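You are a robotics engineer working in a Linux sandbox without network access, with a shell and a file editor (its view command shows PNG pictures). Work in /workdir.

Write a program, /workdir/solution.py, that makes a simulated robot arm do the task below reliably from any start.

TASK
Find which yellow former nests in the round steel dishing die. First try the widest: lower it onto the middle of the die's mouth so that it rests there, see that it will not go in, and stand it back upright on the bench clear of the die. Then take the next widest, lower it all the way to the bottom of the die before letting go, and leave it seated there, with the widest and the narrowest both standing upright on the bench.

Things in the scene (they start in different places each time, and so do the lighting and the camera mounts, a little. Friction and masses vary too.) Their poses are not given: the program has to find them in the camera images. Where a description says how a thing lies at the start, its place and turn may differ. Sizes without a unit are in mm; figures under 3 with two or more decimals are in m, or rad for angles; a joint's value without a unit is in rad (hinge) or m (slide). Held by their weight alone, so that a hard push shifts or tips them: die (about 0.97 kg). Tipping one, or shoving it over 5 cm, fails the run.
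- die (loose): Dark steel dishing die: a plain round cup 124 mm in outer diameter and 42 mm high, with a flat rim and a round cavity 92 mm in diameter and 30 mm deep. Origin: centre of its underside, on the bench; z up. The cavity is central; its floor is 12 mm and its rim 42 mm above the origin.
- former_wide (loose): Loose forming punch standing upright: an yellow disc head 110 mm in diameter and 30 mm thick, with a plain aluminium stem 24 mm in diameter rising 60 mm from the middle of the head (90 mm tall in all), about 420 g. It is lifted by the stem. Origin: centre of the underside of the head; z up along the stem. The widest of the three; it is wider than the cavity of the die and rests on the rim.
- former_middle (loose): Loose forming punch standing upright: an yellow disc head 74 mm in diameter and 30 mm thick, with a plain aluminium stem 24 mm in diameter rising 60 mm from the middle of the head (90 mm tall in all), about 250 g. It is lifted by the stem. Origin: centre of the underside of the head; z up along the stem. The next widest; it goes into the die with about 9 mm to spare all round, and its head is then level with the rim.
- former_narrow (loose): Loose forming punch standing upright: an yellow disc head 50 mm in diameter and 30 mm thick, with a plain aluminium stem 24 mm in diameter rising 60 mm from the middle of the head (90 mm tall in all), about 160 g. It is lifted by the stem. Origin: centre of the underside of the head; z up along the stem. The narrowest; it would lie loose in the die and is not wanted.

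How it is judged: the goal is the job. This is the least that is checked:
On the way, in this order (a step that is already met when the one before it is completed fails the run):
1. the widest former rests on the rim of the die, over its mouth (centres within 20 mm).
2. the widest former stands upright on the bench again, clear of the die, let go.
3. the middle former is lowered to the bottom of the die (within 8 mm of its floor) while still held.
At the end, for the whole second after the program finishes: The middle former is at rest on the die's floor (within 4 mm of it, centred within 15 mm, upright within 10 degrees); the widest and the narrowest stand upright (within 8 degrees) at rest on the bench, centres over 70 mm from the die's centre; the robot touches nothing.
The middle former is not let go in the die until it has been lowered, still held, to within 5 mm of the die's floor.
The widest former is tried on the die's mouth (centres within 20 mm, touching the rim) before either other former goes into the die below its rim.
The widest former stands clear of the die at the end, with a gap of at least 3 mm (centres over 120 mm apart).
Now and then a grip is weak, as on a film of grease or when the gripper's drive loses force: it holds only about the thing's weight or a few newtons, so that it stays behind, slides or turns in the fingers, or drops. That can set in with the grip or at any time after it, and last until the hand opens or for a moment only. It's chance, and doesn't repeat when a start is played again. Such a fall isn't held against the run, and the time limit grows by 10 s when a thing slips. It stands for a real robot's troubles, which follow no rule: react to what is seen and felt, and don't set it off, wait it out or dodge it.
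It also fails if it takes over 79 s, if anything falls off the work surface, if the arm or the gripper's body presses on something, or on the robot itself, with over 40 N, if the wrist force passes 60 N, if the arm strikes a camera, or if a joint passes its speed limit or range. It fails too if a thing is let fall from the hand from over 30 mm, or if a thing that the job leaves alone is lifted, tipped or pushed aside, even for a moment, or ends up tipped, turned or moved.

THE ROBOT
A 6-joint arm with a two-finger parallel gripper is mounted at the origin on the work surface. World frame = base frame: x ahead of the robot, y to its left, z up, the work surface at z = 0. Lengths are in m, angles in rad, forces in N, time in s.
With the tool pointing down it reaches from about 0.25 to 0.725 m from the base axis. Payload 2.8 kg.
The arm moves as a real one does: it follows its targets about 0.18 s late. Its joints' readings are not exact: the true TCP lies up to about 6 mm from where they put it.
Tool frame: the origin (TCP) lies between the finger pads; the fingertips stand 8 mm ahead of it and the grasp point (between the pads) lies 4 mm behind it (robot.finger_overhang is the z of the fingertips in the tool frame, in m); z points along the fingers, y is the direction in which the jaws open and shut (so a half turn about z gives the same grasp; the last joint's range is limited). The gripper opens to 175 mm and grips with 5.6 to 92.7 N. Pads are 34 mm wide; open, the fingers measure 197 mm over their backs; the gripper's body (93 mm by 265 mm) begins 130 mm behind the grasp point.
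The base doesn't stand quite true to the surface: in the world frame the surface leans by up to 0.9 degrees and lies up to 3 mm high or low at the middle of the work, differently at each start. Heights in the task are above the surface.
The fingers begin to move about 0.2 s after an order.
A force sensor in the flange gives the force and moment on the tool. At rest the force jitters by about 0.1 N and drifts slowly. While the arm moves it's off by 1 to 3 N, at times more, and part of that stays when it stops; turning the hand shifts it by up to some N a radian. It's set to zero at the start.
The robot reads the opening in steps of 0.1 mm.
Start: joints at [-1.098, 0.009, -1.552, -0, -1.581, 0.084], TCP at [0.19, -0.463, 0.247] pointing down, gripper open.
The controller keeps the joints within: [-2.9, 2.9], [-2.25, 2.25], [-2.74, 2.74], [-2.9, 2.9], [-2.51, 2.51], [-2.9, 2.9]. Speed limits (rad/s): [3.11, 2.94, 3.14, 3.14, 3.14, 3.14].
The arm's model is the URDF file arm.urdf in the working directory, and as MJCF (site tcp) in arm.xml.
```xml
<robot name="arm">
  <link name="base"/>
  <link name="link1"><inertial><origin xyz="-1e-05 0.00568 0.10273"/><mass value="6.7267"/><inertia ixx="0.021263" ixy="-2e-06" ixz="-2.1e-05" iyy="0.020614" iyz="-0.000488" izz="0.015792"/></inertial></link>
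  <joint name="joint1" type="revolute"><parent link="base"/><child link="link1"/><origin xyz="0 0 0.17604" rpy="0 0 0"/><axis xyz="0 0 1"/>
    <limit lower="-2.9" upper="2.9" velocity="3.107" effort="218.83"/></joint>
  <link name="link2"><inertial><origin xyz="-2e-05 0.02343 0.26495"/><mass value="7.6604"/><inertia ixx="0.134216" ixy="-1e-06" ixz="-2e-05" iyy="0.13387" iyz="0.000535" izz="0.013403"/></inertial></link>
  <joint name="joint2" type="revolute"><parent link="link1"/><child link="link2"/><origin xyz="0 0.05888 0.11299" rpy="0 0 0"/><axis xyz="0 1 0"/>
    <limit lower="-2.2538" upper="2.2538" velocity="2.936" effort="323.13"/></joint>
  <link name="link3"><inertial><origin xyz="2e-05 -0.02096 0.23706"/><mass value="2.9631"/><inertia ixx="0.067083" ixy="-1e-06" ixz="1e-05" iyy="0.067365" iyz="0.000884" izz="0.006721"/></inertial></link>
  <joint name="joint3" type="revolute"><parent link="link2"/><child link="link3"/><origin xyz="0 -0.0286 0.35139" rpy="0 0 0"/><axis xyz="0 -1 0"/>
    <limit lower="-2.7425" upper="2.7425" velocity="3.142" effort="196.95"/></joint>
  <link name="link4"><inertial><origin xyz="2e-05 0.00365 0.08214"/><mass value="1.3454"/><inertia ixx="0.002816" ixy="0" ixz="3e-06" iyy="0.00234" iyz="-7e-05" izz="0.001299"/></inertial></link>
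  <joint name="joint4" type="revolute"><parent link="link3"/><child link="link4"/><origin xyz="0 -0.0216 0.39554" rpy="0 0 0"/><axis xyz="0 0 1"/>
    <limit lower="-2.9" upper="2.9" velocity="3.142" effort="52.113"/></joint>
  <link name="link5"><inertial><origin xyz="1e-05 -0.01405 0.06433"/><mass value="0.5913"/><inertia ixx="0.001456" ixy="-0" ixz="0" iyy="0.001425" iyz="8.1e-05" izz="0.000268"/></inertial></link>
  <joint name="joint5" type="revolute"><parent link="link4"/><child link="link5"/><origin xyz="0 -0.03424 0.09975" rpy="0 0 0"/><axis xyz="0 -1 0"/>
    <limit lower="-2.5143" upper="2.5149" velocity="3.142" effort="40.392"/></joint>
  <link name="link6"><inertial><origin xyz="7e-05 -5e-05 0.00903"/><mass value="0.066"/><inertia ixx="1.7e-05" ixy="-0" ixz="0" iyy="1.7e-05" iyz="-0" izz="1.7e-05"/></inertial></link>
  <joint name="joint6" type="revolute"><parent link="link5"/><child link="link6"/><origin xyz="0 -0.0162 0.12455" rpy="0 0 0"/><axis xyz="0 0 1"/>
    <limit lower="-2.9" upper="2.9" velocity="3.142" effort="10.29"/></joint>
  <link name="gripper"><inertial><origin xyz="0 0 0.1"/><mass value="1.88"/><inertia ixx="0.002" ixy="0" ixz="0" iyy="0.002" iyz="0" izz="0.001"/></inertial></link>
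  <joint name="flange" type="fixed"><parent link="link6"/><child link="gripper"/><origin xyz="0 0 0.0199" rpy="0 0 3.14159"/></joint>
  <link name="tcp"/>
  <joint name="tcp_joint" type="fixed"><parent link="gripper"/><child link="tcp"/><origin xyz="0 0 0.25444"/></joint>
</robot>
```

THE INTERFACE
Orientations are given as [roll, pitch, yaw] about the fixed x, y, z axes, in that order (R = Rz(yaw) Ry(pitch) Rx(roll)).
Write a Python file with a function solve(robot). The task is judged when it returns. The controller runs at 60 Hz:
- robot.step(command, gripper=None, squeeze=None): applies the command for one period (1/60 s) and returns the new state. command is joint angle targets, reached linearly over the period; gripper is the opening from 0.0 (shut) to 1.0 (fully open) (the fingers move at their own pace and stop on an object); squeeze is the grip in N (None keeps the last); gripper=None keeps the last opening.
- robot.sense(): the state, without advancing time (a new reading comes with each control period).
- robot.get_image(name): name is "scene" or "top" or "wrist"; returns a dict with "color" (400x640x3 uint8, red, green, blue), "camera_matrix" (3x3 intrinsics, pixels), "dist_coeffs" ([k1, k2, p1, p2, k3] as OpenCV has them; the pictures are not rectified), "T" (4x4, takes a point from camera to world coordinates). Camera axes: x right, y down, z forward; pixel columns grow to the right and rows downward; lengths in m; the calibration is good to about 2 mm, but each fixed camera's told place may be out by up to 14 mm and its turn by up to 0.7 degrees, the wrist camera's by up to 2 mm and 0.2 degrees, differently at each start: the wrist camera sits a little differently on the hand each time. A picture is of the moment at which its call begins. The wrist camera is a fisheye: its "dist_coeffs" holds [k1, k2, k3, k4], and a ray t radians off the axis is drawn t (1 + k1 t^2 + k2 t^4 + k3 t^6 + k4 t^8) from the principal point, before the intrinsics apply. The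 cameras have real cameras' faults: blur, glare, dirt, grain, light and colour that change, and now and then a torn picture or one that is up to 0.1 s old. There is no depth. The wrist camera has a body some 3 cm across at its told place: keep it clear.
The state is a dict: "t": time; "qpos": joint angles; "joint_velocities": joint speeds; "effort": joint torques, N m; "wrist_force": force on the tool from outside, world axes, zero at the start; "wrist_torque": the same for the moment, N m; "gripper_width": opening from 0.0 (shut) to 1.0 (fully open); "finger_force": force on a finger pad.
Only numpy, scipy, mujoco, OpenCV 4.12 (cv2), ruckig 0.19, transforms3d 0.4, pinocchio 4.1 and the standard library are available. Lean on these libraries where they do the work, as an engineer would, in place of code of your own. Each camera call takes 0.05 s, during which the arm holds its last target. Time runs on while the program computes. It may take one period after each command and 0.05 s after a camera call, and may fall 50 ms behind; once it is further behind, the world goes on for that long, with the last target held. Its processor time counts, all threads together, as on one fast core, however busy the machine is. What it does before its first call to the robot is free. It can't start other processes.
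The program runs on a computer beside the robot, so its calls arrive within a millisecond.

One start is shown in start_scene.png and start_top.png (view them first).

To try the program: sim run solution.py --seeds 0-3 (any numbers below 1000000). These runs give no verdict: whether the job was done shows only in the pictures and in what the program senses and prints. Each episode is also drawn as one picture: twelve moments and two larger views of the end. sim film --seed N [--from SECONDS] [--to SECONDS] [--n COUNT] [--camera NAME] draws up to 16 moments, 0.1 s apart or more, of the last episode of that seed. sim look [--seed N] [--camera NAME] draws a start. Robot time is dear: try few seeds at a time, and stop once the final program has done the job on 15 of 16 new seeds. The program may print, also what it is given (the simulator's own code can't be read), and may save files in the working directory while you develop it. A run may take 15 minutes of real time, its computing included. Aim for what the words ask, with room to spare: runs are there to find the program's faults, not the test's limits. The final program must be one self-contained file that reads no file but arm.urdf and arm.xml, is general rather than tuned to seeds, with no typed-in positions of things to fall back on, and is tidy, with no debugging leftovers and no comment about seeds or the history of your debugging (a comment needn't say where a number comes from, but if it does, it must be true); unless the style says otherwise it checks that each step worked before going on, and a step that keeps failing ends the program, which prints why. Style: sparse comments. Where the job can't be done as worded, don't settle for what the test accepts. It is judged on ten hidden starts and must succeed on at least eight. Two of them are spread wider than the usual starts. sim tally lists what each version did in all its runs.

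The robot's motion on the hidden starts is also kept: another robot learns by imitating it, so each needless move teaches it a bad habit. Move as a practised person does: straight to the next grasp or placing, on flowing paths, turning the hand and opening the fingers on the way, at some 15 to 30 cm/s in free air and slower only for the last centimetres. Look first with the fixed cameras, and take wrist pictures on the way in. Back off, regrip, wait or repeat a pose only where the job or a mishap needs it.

View /workdir/start_scene.png

View /workdir/start_top.png

```bash
cd /workdir; ls -la; cat arm.xml; sim --help; nproc
```

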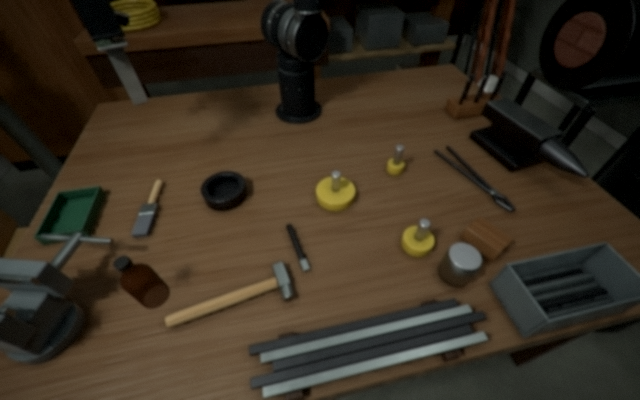

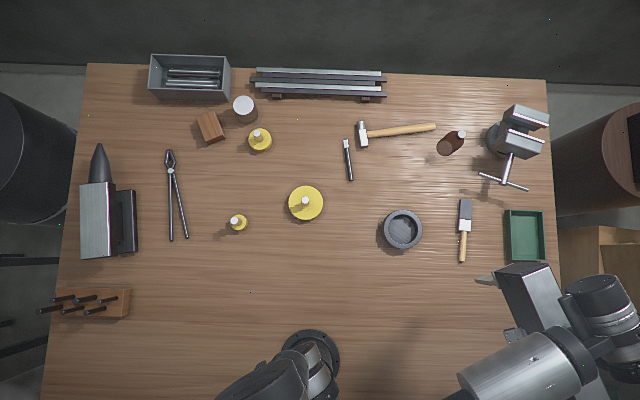

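```text
total 704
drwxr-xr-x  3 agent agent   4096 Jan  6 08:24 .
drwxr-xr-x 23 root  root    4096 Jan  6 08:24 ..
-rw-r--r--  1 agent agent   3052 Jan  1  1970 arm.urdf
-rw-r--r--  1 agent agent   2090 Jan  1  1970 arm.xml
drwxr-xr-x  2 agent agent   4096 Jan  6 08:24 pics
-rw-r--r--  1 agent agent 327648 Jan  1  1970 start_scene.png
-rw-r--r--  1 agent agent 369133 Jan  1  1970 start_top.png
<mujoco model="arm">
  <compiler angle="radian" eulerseq="XYZ"/>
  <worldbody>
    <body name="link1" pos="0 0 0.17604" euler="0 0 0">
      <joint name="joint1" axis="0 0 1" range="-2.9 2.9" armature="7.01"/>
      <inertial pos="-1e-05 0.00568 0.10273" mass="6.7267" fullinertia="0.021263 0.020614 0.015792 -2e-06 -2.1e-05 -0.000488"/>
      <body name="link2" pos="0 0.05888 0.11299" euler="0 0 0">
        <joint name="joint2" axis="0 1 0" range="-2.2538 2.2538" armature="11.8"/>
        <inertial pos="-2e-05 0.02343 0.26495" mass="7.6604" fullinertia="0.134216 0.13387 0.013403 -1e-06 -2e-05 0.000535"/>
        <body name="link3" pos="0 -0.0286 0.35139" euler="0 0 0">
          <joint name="joint3" axis="0 -1 0" range="-2.7425 2.7425" armature="4.06"/>
          <inertial pos="2e-05 -0.02096 0.23706" mass="2.9631" fullinertia="0.067083 0.067365 0.006721 -1e-06 1e-05 0.000884"/>
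          <body name="link4" pos="0 -0.0216 0.39554" euler="0 0 0">
            <joint name="joint4" axis="0 0 1" range="-2.9 2.9" armature="0.266"/>
            <inertial pos="2e-05 0.00365 0.08214" mass="1.3454" fullinertia="0.002816 0.00234 0.001299 0 3e-06 -7e-05"/>
            <body name="link5" pos="0 -0.03424 0.09975" euler="0 0 0">
              <joint name="joint5" axis="0 -1 0" range="-2.5143 2.5149" armature="0.261"/>
              <inertial pos="1e-05 -0.01405 0.06433" mass="0.5913" fullinertia="0.001456 0.001425 0.000268 -0 0 8.1e-05"/>
              <body name="link6" pos="0 -0.0162 0.12455" euler="0 0 0">
                <joint name="joint6" axis="0 0 1" range="-2.9 2.9" armature="0.0325"/>
                <inertial pos="7e-05 -5e-05 0.00903" mass="0.066" fullinertia="1.7e-05 1.7e-05 1.7e-05 -0 0 -0"/>
                <body name="gripper" pos="0 0 0.0199" euler="0 0 3.14159">
                  <inertial pos="0 0 0.100" mass="1.88" diaginertia="0.002 0.002 0.001"/>
                  <site name="tcp" pos="0 0 0.25444"/>
                </body>
              </body>
            </body>
          </body>
        </body>
      </body>
    </body>
  </worldbody>
</mujoco>usage: sim [-h] {run,look,film,tally} ...

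positional arguments:
  {run,look,film,tally}

options:
  -h, --help            show this help message and exit
4
```

```bash
cd /workdir; for c in run look film tally; do sim $c --help; done; ls pics; python -c "import sys;print(sys.version)"; python -c "import matplotlib; print(matplotlib.__version__)"
```

```text
usage: sim run [-h] [--seeds SEEDS] [--film] program

positional arguments:
  program

options:
  -h, --help     show this help message and exit
  --seeds SEEDS
  --film
usage: sim look [-h] [--seed SEED] [--camera CAMERA]

options:
  -h, --help       show this help message and exit
  --seed SEED
  --camera CAMERA
usage: sim film [-h] [--seed SEED] [--from START] [--to STOP] [--n N]
                [--camera CAMERA]

options:
  -h, --help       show this help message and exit
  --seed SEED
  --from START
  --to STOP
  --n N
  --camera CAMERA
usage: sim tally [-h] [program]

positional arguments:
  program

options:
  -h, --help  show this help message and exit
3.13.15 (main, Aug  5 2026, 12:25:43) [GCC 15.3.0]
Traceback (most recent call last):
  File "<string>", line 1, in <module>
    import matplotlib; print(matplotlib.__version__)
    ^^^^^^^^^^^^^^^^^
ModuleNotFoundError: No module named 'matplotlib'
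```

```bash
cd /workdir; mkdir -p data; cat > cap.py <<'E'
import pickle, time, os, numpy as np
def solve(robot):
    d={'s':robot.sense(),'oh':robot.finger_overhang}
    for n in ['top','scene','wrist']:
        d[n]=[robot.get_image(n) for _ in range(2 if n!='wrist' else 1)]
    k=len(os.listdir('data'))
    pickle.dump(d,open('data/c%d_%d.pkl'%(time.time()*1000,os.getpid()),'wb'))
    np.set_printoptions(precision=4,suppress=True)
    if k<2:
        print(d['s'],d['oh'],[a for a in dir(robot) if a[0]!='_'])
        for n in ['top','scene','wrist']:
            print(n,{a:b for a,b in d[n][0].items() if a!='color'})
E
time sim run cap.py --seeds 0-11; ls data pics
```

```text
seed 0: ran (1.55 s)
  peaks (forces smoothed over 0.04 s; joint_speed as a share of its limit): {'wrist_N': 0.04, 'joint_speed': 0.0}
  printed:
    {'t': 0.0, 'qpos': array([-1.0984,  0.0089, -1.5523,  0.0001, -1.5809,  0.0836]), 'joint_velocities': array([ 0.0009, -0.0004, -0.0006, -0.0004, -0.0012,  0.0001]), 'effort': array([ -0.0912, -33.0922,  31.4998,  -1.6345,   0.0611,   0.0189]), 'wrist_force': array([0., 0., 0.]), 'wrist_torque': array([-0.    , -0.0004,  0.0003]), 'finger_force': 0.0, 'gripper_width': 1.000308677260775} 0.008 ['PlanningError', 'finger_overhang', 'get_image', 'sense', 'step']
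    top {'camera_matrix': array([[366.35,   0.  , 321.98],
           [  0.  , 366.46, 193.03],
           [  0.  ,   0.  ,   1.  ]]), 'dist_coeffs': array([-0.0326,  0.0369, -0.0002, -0.0002, -0.0128]), 'T': array([[-0.013 , -0.9889,  0.1481,  0.3503],
           [-0.9999,  0.0139,  0.0051, -0.0285],
           [-0.0071, -0.148 , -0.989 ,  1.1699],
           [ 0.    ,  0.    ,  0.    ,  1.    ]])}
    scene {'camera_matrix': array([[291.1111,   0.    , 322.7444],
           [  0.    , 291.1111, 202.8333],
           [  0.    ,   0.    ,   1.    ]]), 'dist_coeffs': array([0., 0., 0., 0., 0.]), 'T': array([[ 0.2056,  0.7232, -0.6594,  1.0371],
           [ 0.9785, -0.1401,  0.1514, -0.1316],
           [ 0.0171, -0.6763, -0.7364,  0.6382],
           [ 0.    ,  0.    ,  0.    ,  1.    ]])}
    wrist {'camera_matrix': array([[247.032,   0.   , 319.044],
           [  0.   , 247.128, 201.428],
           [  0.   ,   0.   ,   1.   ]]), 'dist_coeffs': array([-0.0224,  0.0043, -0.0032,  0.0003]), 'T': array([[-0.9256, -0.3711, -0.0747,  0.2338],
           [-0.3785,  0.9064,  0.1876, -0.5237],
           [-0.0019,  0.2019, -0.9794,  0.48  ],
           [ 0.    ,  0.    ,  0.    ,  1.    ]])}
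seed 1: ran (1.55 s)
  peaks (forces smoothed over 0.04 s; joint_speed as a share of its limit): {'wrist_N': 0.04, 'joint_speed': 0.0}
seed 2: ran (1.55 s)
  peaks (forces smoothed over 0.04 s; joint_speed as a share of its limit): {'wrist_N': 0.03, 'joint_speed': 0.0}
seed 3: ran (1.55 s)
  peaks (forces smoothed over 0.04 s; joint_speed as a share of its limit): {'wrist_N': 0.03, 'joint_speed': 0.0}
  printed:
    {'t': 0.0, 'qpos': array([-1.0984,  0.0089, -1.553 ,  0.0001, -1.5809,  0.0836]), 'joint_velocities': array([-0.0007,  0.0007, -0.0001,  0.0008, -0.0004, -0.0007]), 'effort': array([ -0.3703, -33.7899,  25.6687,  -1.2962,   0.0343,  -0.0067]), 'wrist_force': array([0., 0., 0.]), 'wrist_torque': array([-0.0038,  0.0006,  0.0029]), 'finger_force': 0.0, 'gripper_width': 1.000308677260775} 0.008 ['PlanningError', 'finger_overhang', 'get_image', 'sense', 'step']
    top {'camera_matrix': array([[366.35,   0.  , 321.98],
           [  0.  , 366.46, 193.03],
           [  0.  ,   0.  ,   1.  ]]), 'dist_coeffs': array([-0.0326,  0.0369, -0.0002, -0.0002, -0.0128]), 'T': array([[ 0.0236, -0.9902,  0.1377,  0.3353],
           [-0.9997, -0.0225,  0.01  , -0.0135],
           [-0.0068, -0.1379, -0.9904,  1.1907],
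           [ 0.    ,  0.    ,  0.    ,  1.    ]])}
    scene {'camera_matrix': array([[291.1111,   0.    , 322.7444],
           [  0.    , 291.1111, 202.8333],
           [  0.    ,   0.    ,   1.    ]]), 'dist_coeffs': array([0., 0., 0., 0., 0.]), 'T': array([[ 0.204 ,  0.7297, -0.6526,  1.0463],
           [ 0.979 , -0.1521,  0.136 , -0.13  ],
           [ 0.    , -0.6666, -0.7454,  0.6216],
           [ 0.    ,  0.    ,  0.    ,  1.    ]])}
    wrist {'camera_matrix': array([[247.032,   0.   , 319.044],
           [  0.   , 247.128, 201.428],
           [  0.   ,   0.   ,   1.   ]]), 'dist_coeffs': array([-0.0224,  0.0043, -0.0032,  0.0003]), 'T': array([[-0.9256, -0.371 , -0.075 ,  0.2338],
           [-0.3785,  0.9063,  0.1882, -0.5236],
           [-0.0019,  0.2026, -0.9793,  0.4796],
           [ 0.    ,  0.    ,  0.    ,  1.    ]])}
seed 4: ran (1.55 s)
  peaks (forces smoothed over 0.04 s; joint_speed as a share of its limit): {'wrist_N': 0.04, 'joint_speed': 0.0}
seed 5: ran (1.55 s)
  peaks (forces smoothed over 0.04 s; joint_speed as a share of its limit): {'wrist_N': 0.02, 'joint_speed': 0.0}
seed 6: ran (1.55 s)
  peaks (forces smoothed over 0.04 s; joint_speed as a share of its limit): {'wrist_N': 0.03, 'joint_speed': 0.0}
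seed 7: ran (1.55 s)
  peaks (forces smoothed over 0.04 s; joint_speed as a share of its limit): {'wrist_N': 0.03, 'joint_speed': 0.0}
seed 8: ran (1.55 s)
  peaks (forces smoothed over 0.04 s; joint_speed as a share of its limit): {'wrist_N': 0.05, 'joint_speed': 0.0}
seed 9: ran (1.55 s)
  peaks (forces smoothed over 0.04 s; joint_speed as a share of its limit): {'wrist_N': 0.03, 'joint_speed': 0.0}
seed 10: ran (1.55 s)
  peaks (forces smoothed over 0.04 s; joint_speed as a share of its limit): {'wrist_N': 0.03, 'joint_speed': 0.0}
seed 11: ran (1.55 s)
  peaks (forces smoothed over 0.04 s; joint_speed as a share of its limit): {'wrist_N': 0.05, 'joint_speed': 0.0}
12 run
data:
c1799223919304_937.pkl
c1799223919439_942.pkl
c1799223919589_941.pkl
c1799223919718_939.pkl
c1799223923403_2002.pkl
c1799223923544_1999.pkl
c1799223924164_2008.pkl
c1799223924272_2005.pkl
c1799223927991_3084.pkl
c1799223928114_3112.pkl
c1799223928221_3115.pkl
c1799223928692_3118.pkl

pics:

real	0m13.786s
user	0m0.020s
sys	0m0.008s
```

```bash
cd /workdir; cat > mont.py <<'E'
import pickle,glob,cv2,numpy as np
D=[pickle.load(open(f,'rb')) for f in sorted(glob.glob('data/c*.pkl'))]
for n in ['top','scene','wrist']:
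    ims=[d[n][0]['color'][...,::-1] for d in D]
    cv2.imwrite(f'm_{n}.png',np.vstack([np.hstack(ims[i:i+3]) for i in range(0,12,3)]))
E
python mont.py
```

View /workdir/m_top.png

View /workdir/m_scene.png

View /workdir/m_wrist.png

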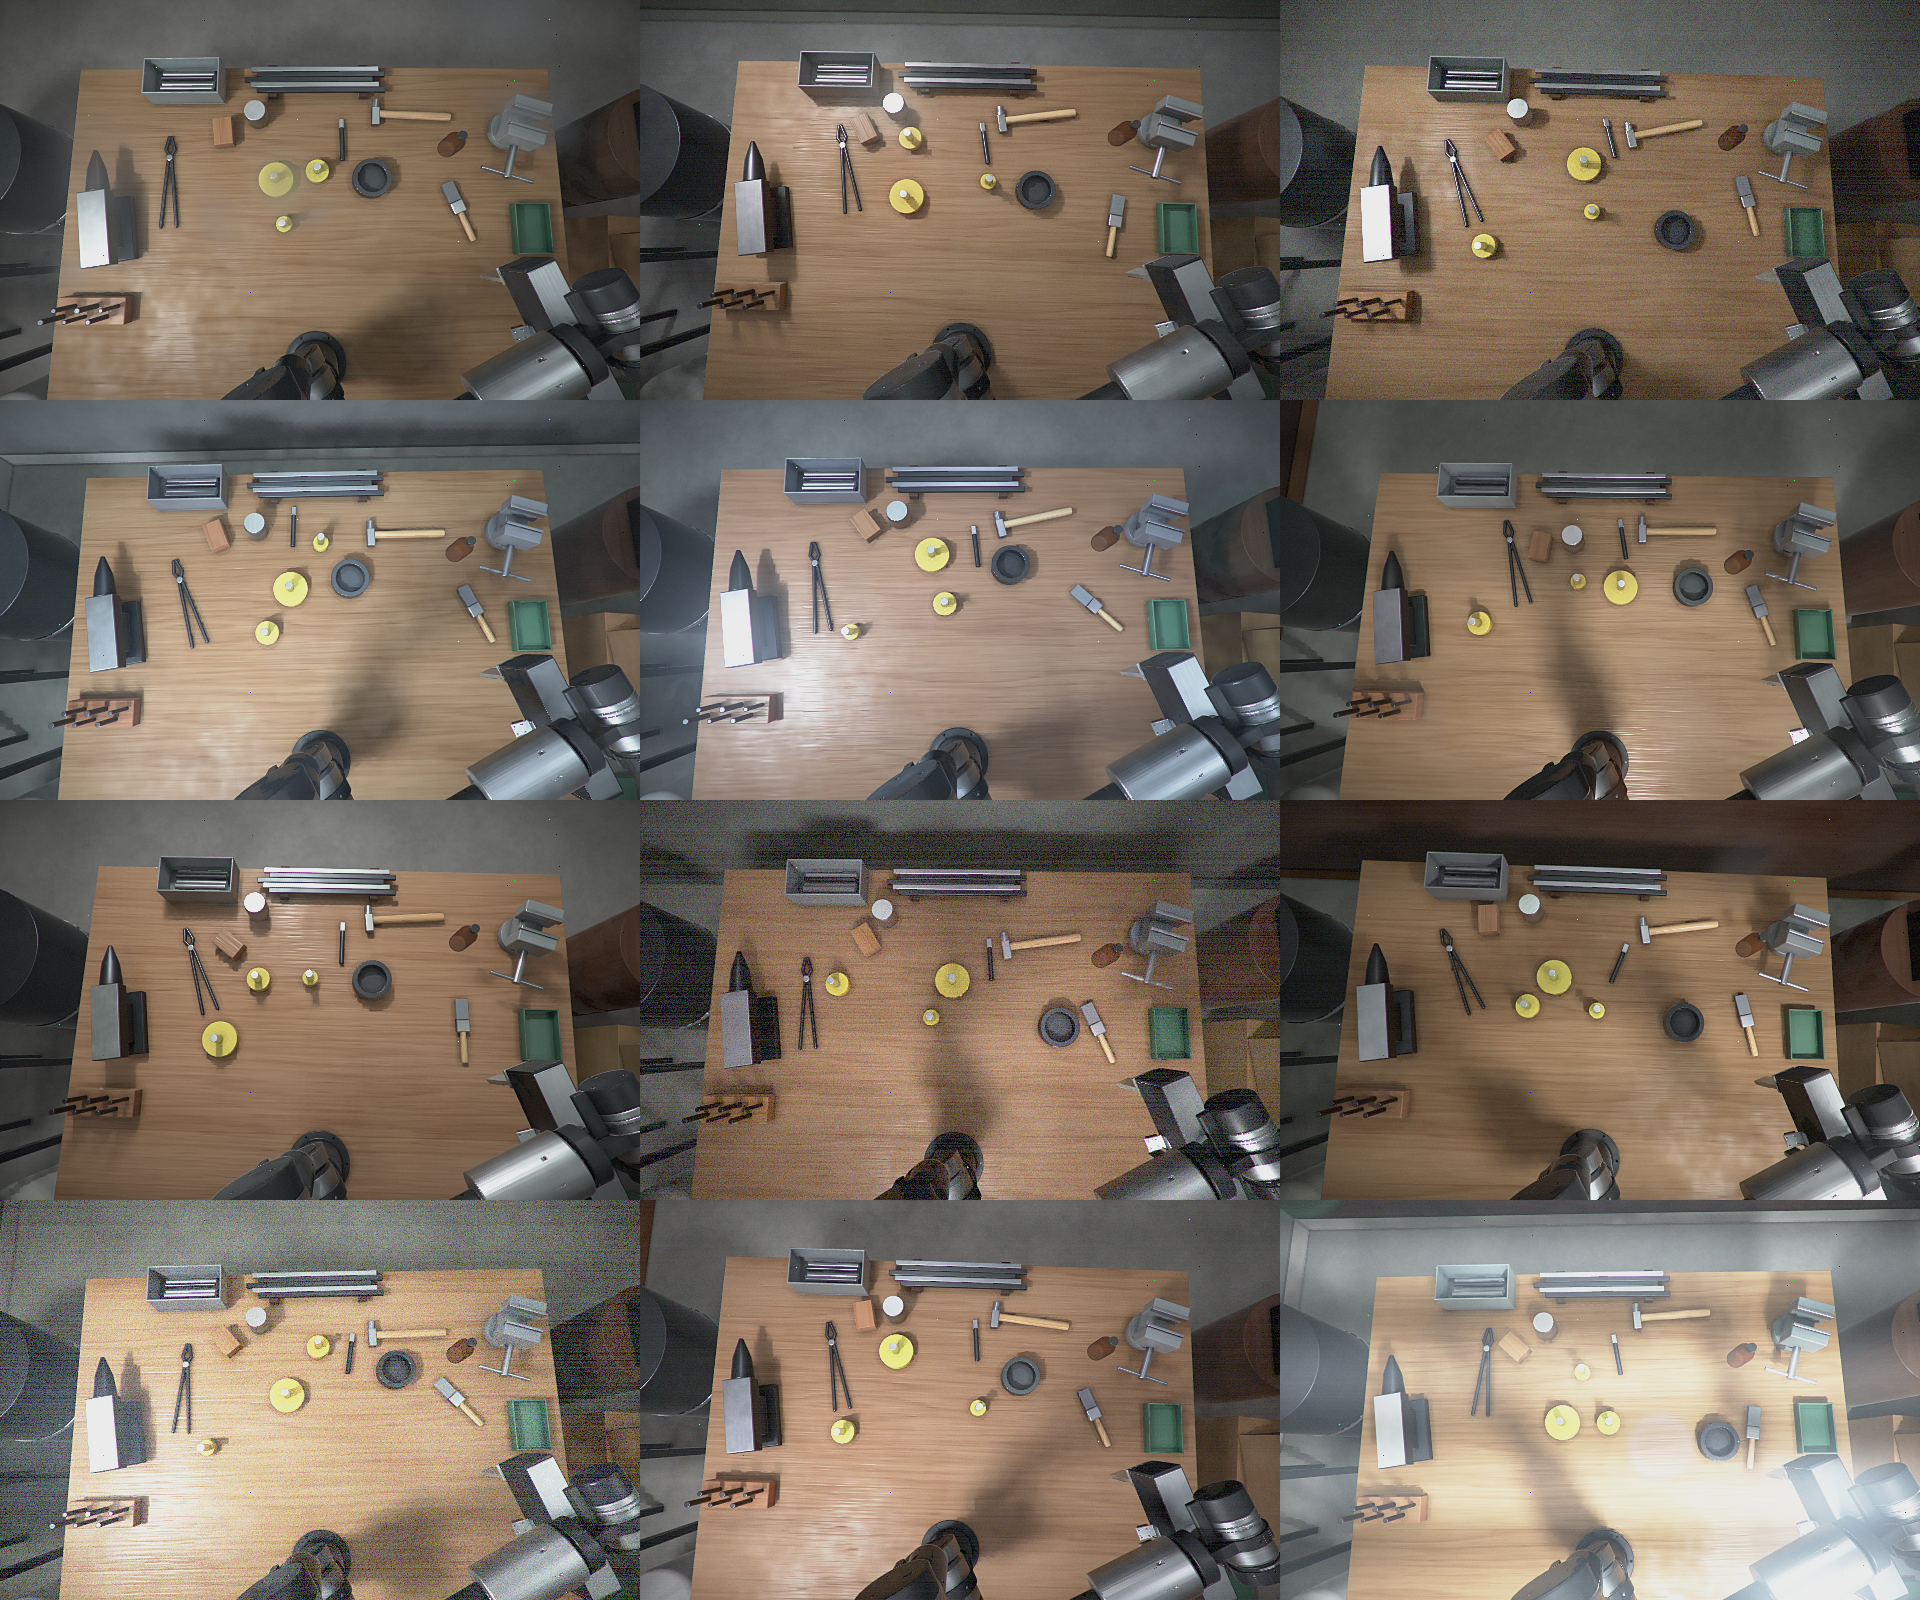

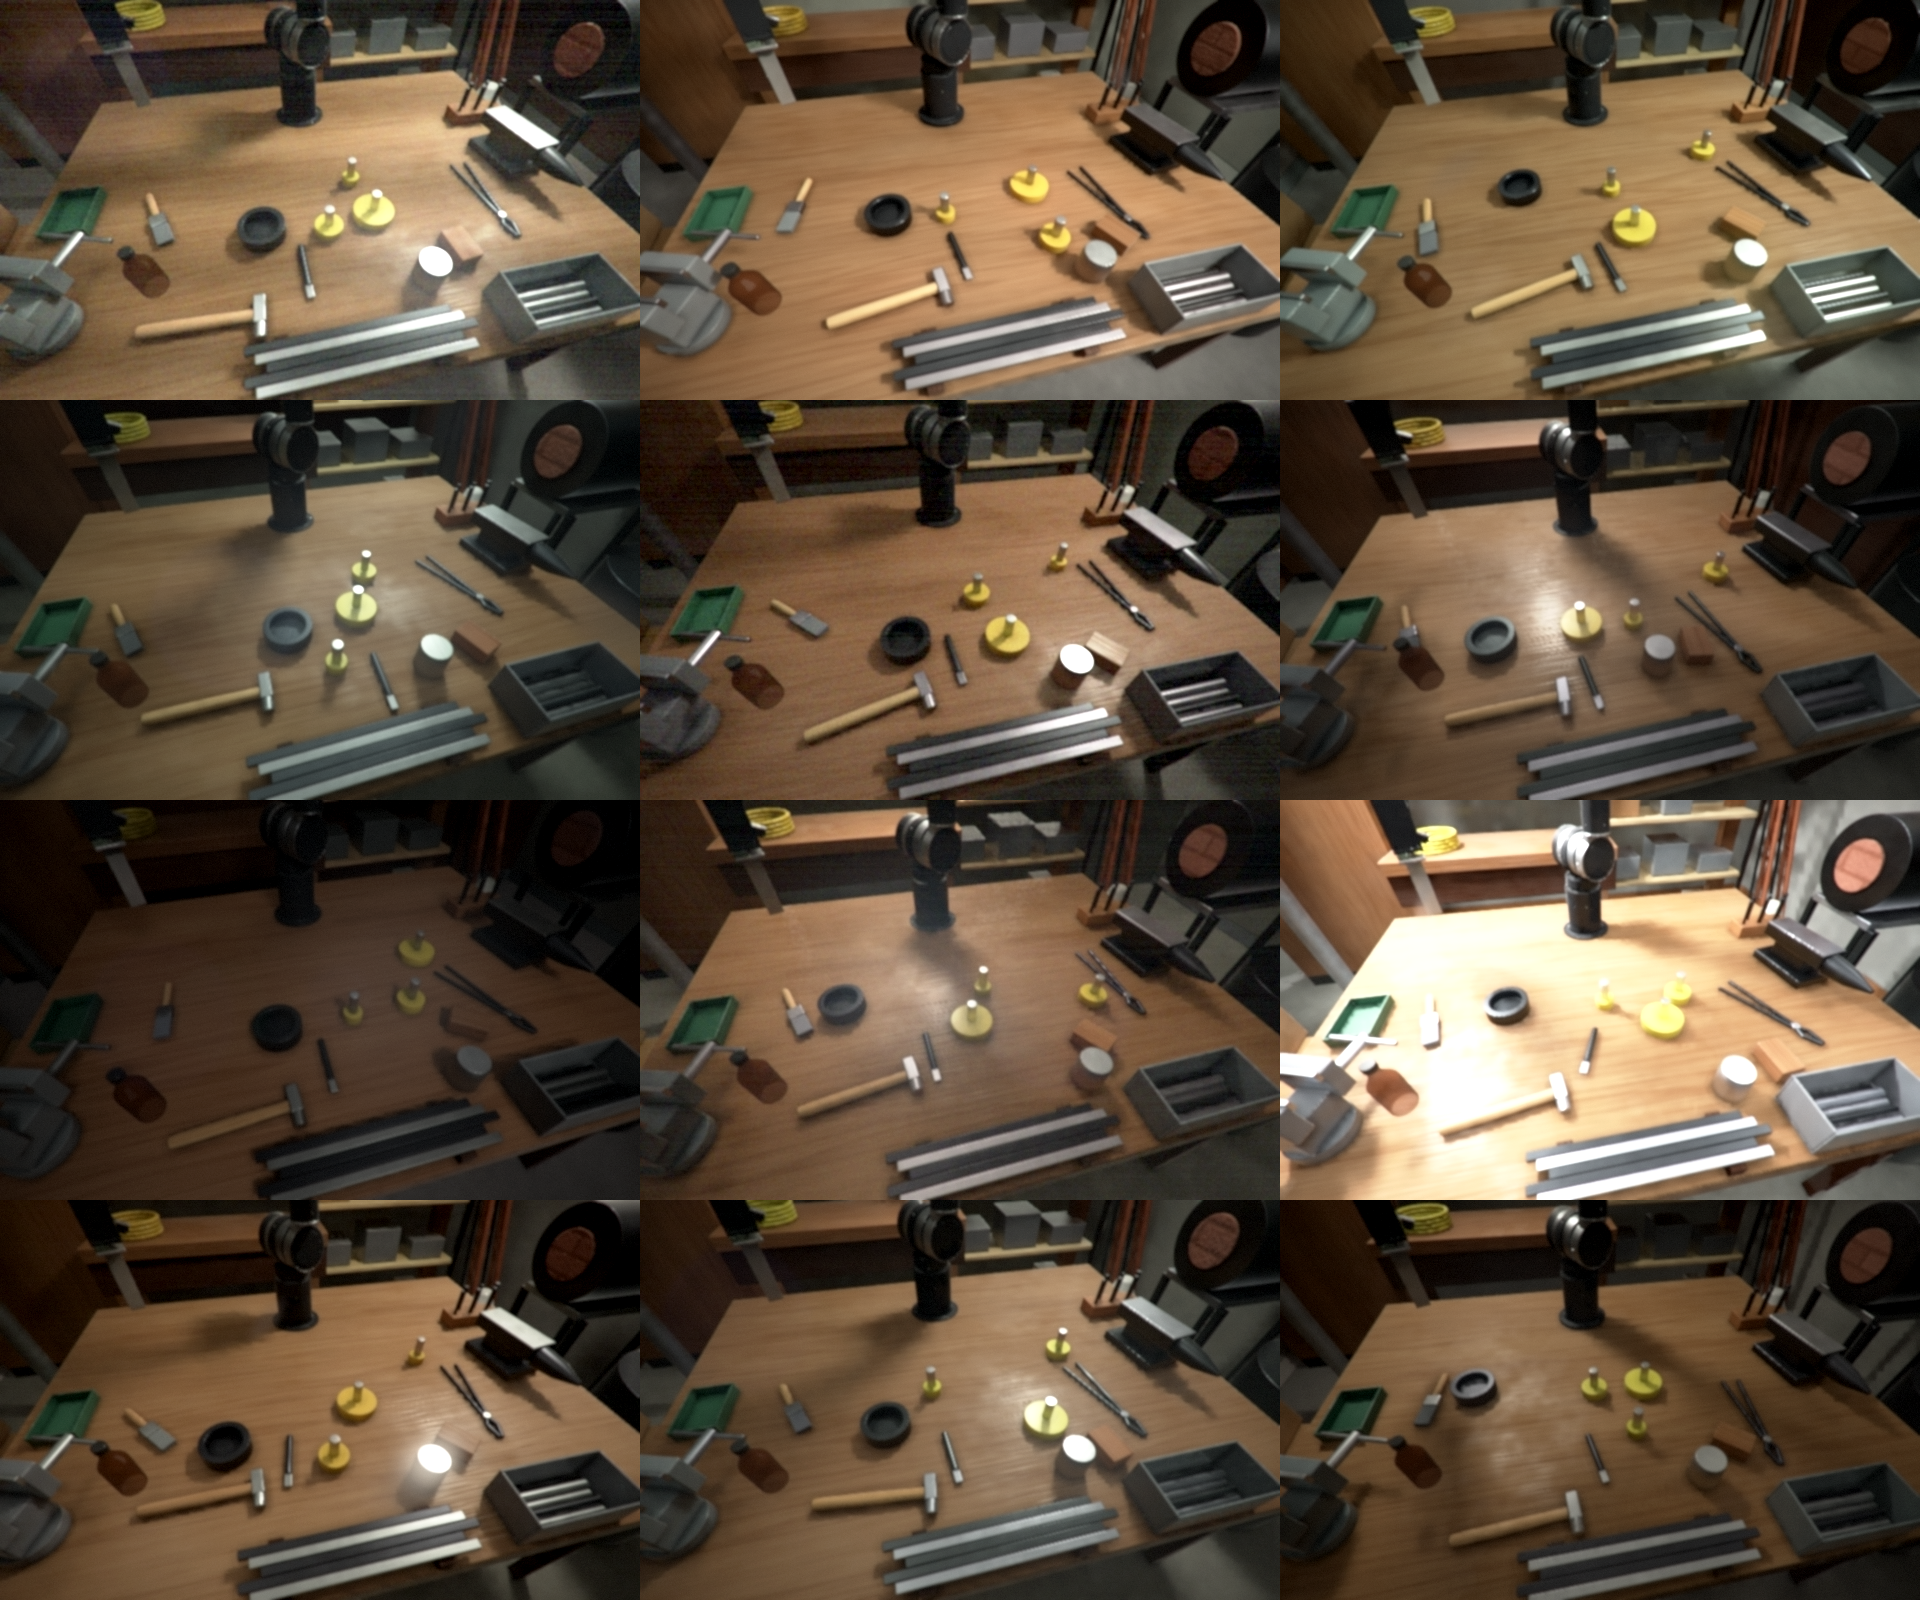

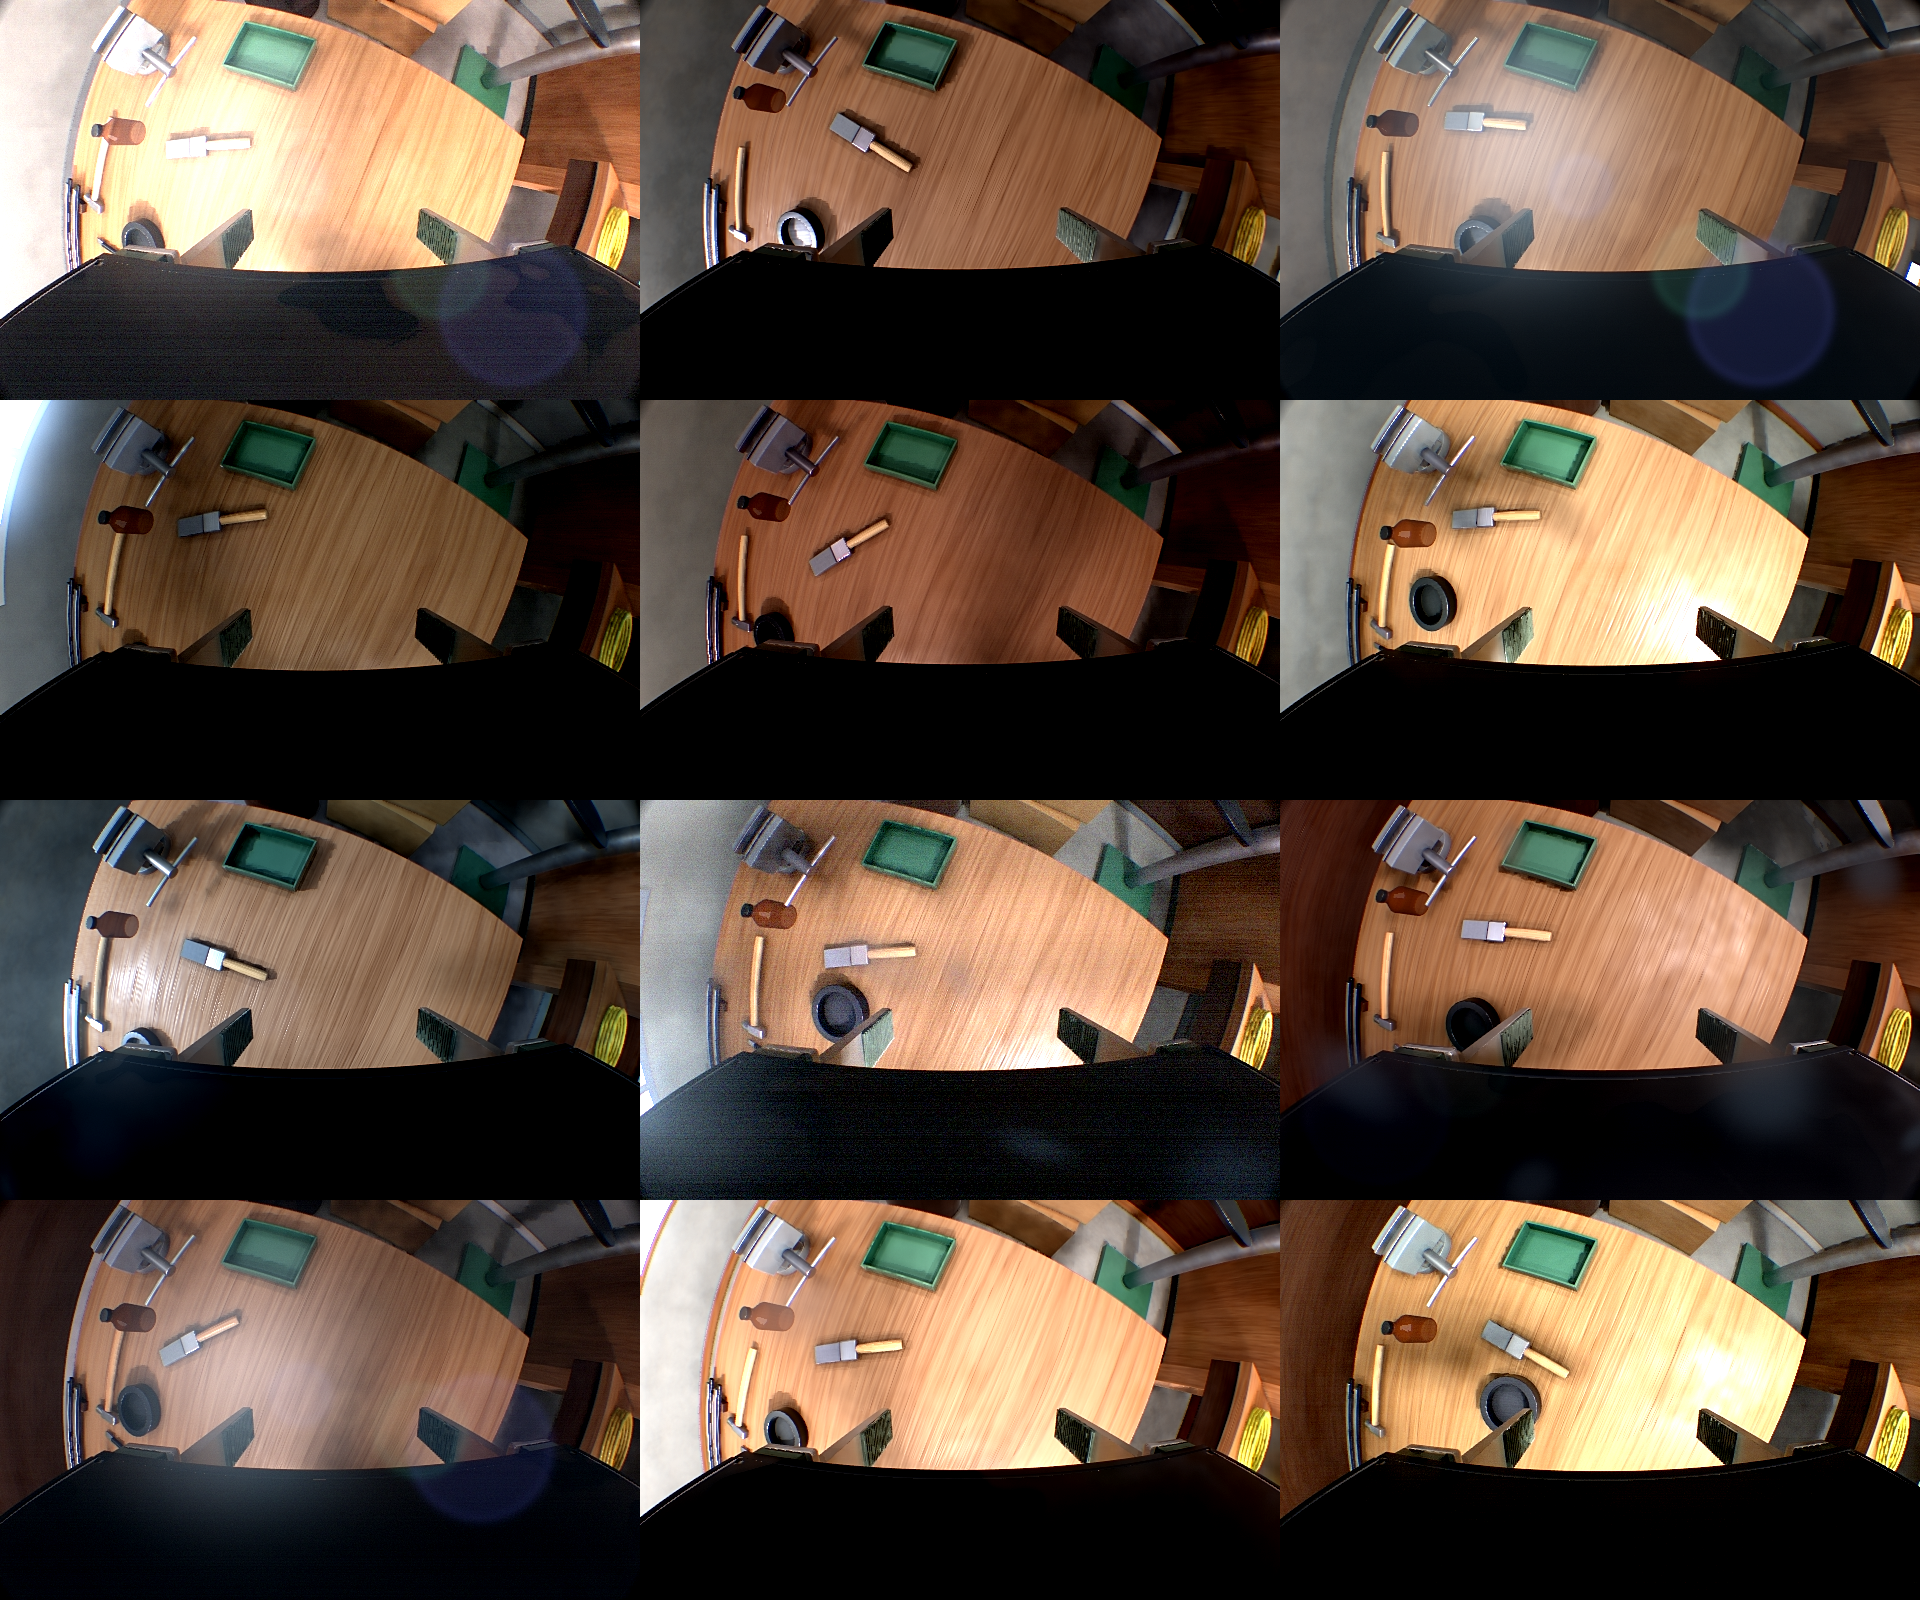

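```bash
cd /workdir; cat > t1.py <<'E'
import pickle,glob,cv2,numpy as np,mujoco
np.set_printoptions(precision=4,suppress=True)
D=[pickle.load(open(f,'rb')) for f in sorted(glob.glob('data/c*.pkl'))]
m=mujoco.MjModel.from_xml_path('arm.xml');d=mujoco.MjData(m)
for x in D[:4]:
    d.qpos[:]=x['s']['qpos'];mujoco.mj_kinematics(m,d)
    T=np.eye(4);T[:3,:3]=d.site_xmat[0].reshape(3,3);T[:3,3]=d.site_xpos[0]
    print(np.linalg.inv(T)@x['wrist'][0]['T'])
print(T)
def rect(im,z):
    X,Y=np.meshgrid(np.arange(.8,.15,-.0025),np.arange(.55,-.55,-.0025),indexing='ij')
    P=np.stack([X,Y,0*X+z],-1).reshape(-1,3);T=im['T']
    uv=cv2.projectPoints((P-T[:3,3])@T[:3,:3],np.zeros(3),np.zeros(3),im['camera_matrix'],im['dist_coeffs'])[0].reshape(*X.shape,2).astype('f4')
    return cv2.remap(im['color'],uv,None,cv2.INTER_LINEAR)
for n in ['top','scene']:
  rows=[]
  for k in [0,4,6,7,8,9,11]:
    r=rect(D[k][n][0],.02);f=cv2.GaussianBlur(r.astype('f4'),(0,0),1)
    R,G,B=cv2.split(f);s=R+G+B+30
    y=np.minimum(2*G-R-B,R-B)/s; w=(R-B)/s
    g=lambda a:cv2.cvtColor(np.clip(a,0,255).astype('u1'),cv2.COLOR_GRAY2BGR)
    rows.append(np.hstack([r[...,::-1],g(y*700+60),g(w*600+60)]))
  cv2.imwrite(f'a_{n}.png',np.vstack(rows))
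E
python t1.py
```

View /workdir/a_top.png

View /workdir/a_scene.png

```text
[[-0.0006 -0.9795 -0.2013  0.0732]
 [ 1.     -0.0003 -0.002  -0.0178]
 [ 0.0019 -0.2013  0.9795 -0.2338]
 [ 0.      0.      0.      1.    ]]
[[-0.0006 -0.9795 -0.2014  0.0731]
 [ 1.     -0.0003 -0.002  -0.0178]
 [ 0.0019 -0.2014  0.9795 -0.2337]
 [ 0.      0.      0.      1.    ]]
[[-0.0006 -0.9795 -0.2014  0.0731]
 [ 1.     -0.0003 -0.002  -0.0178]
 [ 0.0019 -0.2014  0.9795 -0.2337]
 [ 0.      0.      0.      1.    ]]
[[-0.0006 -0.9795 -0.2013  0.0732]
 [ 1.     -0.0002 -0.002  -0.0178]
 [ 0.0019 -0.2013  0.9795 -0.2338]
 [ 0.      0.      0.      1.    ]]
[[ 0.3791 -0.9254 -0.0002  0.1895]
 [-0.9254 -0.3791  0.0006 -0.4626]
 [-0.0006 -0.0001 -1.      0.2462]
 [ 0.      0.      0.      1.    ]]
```

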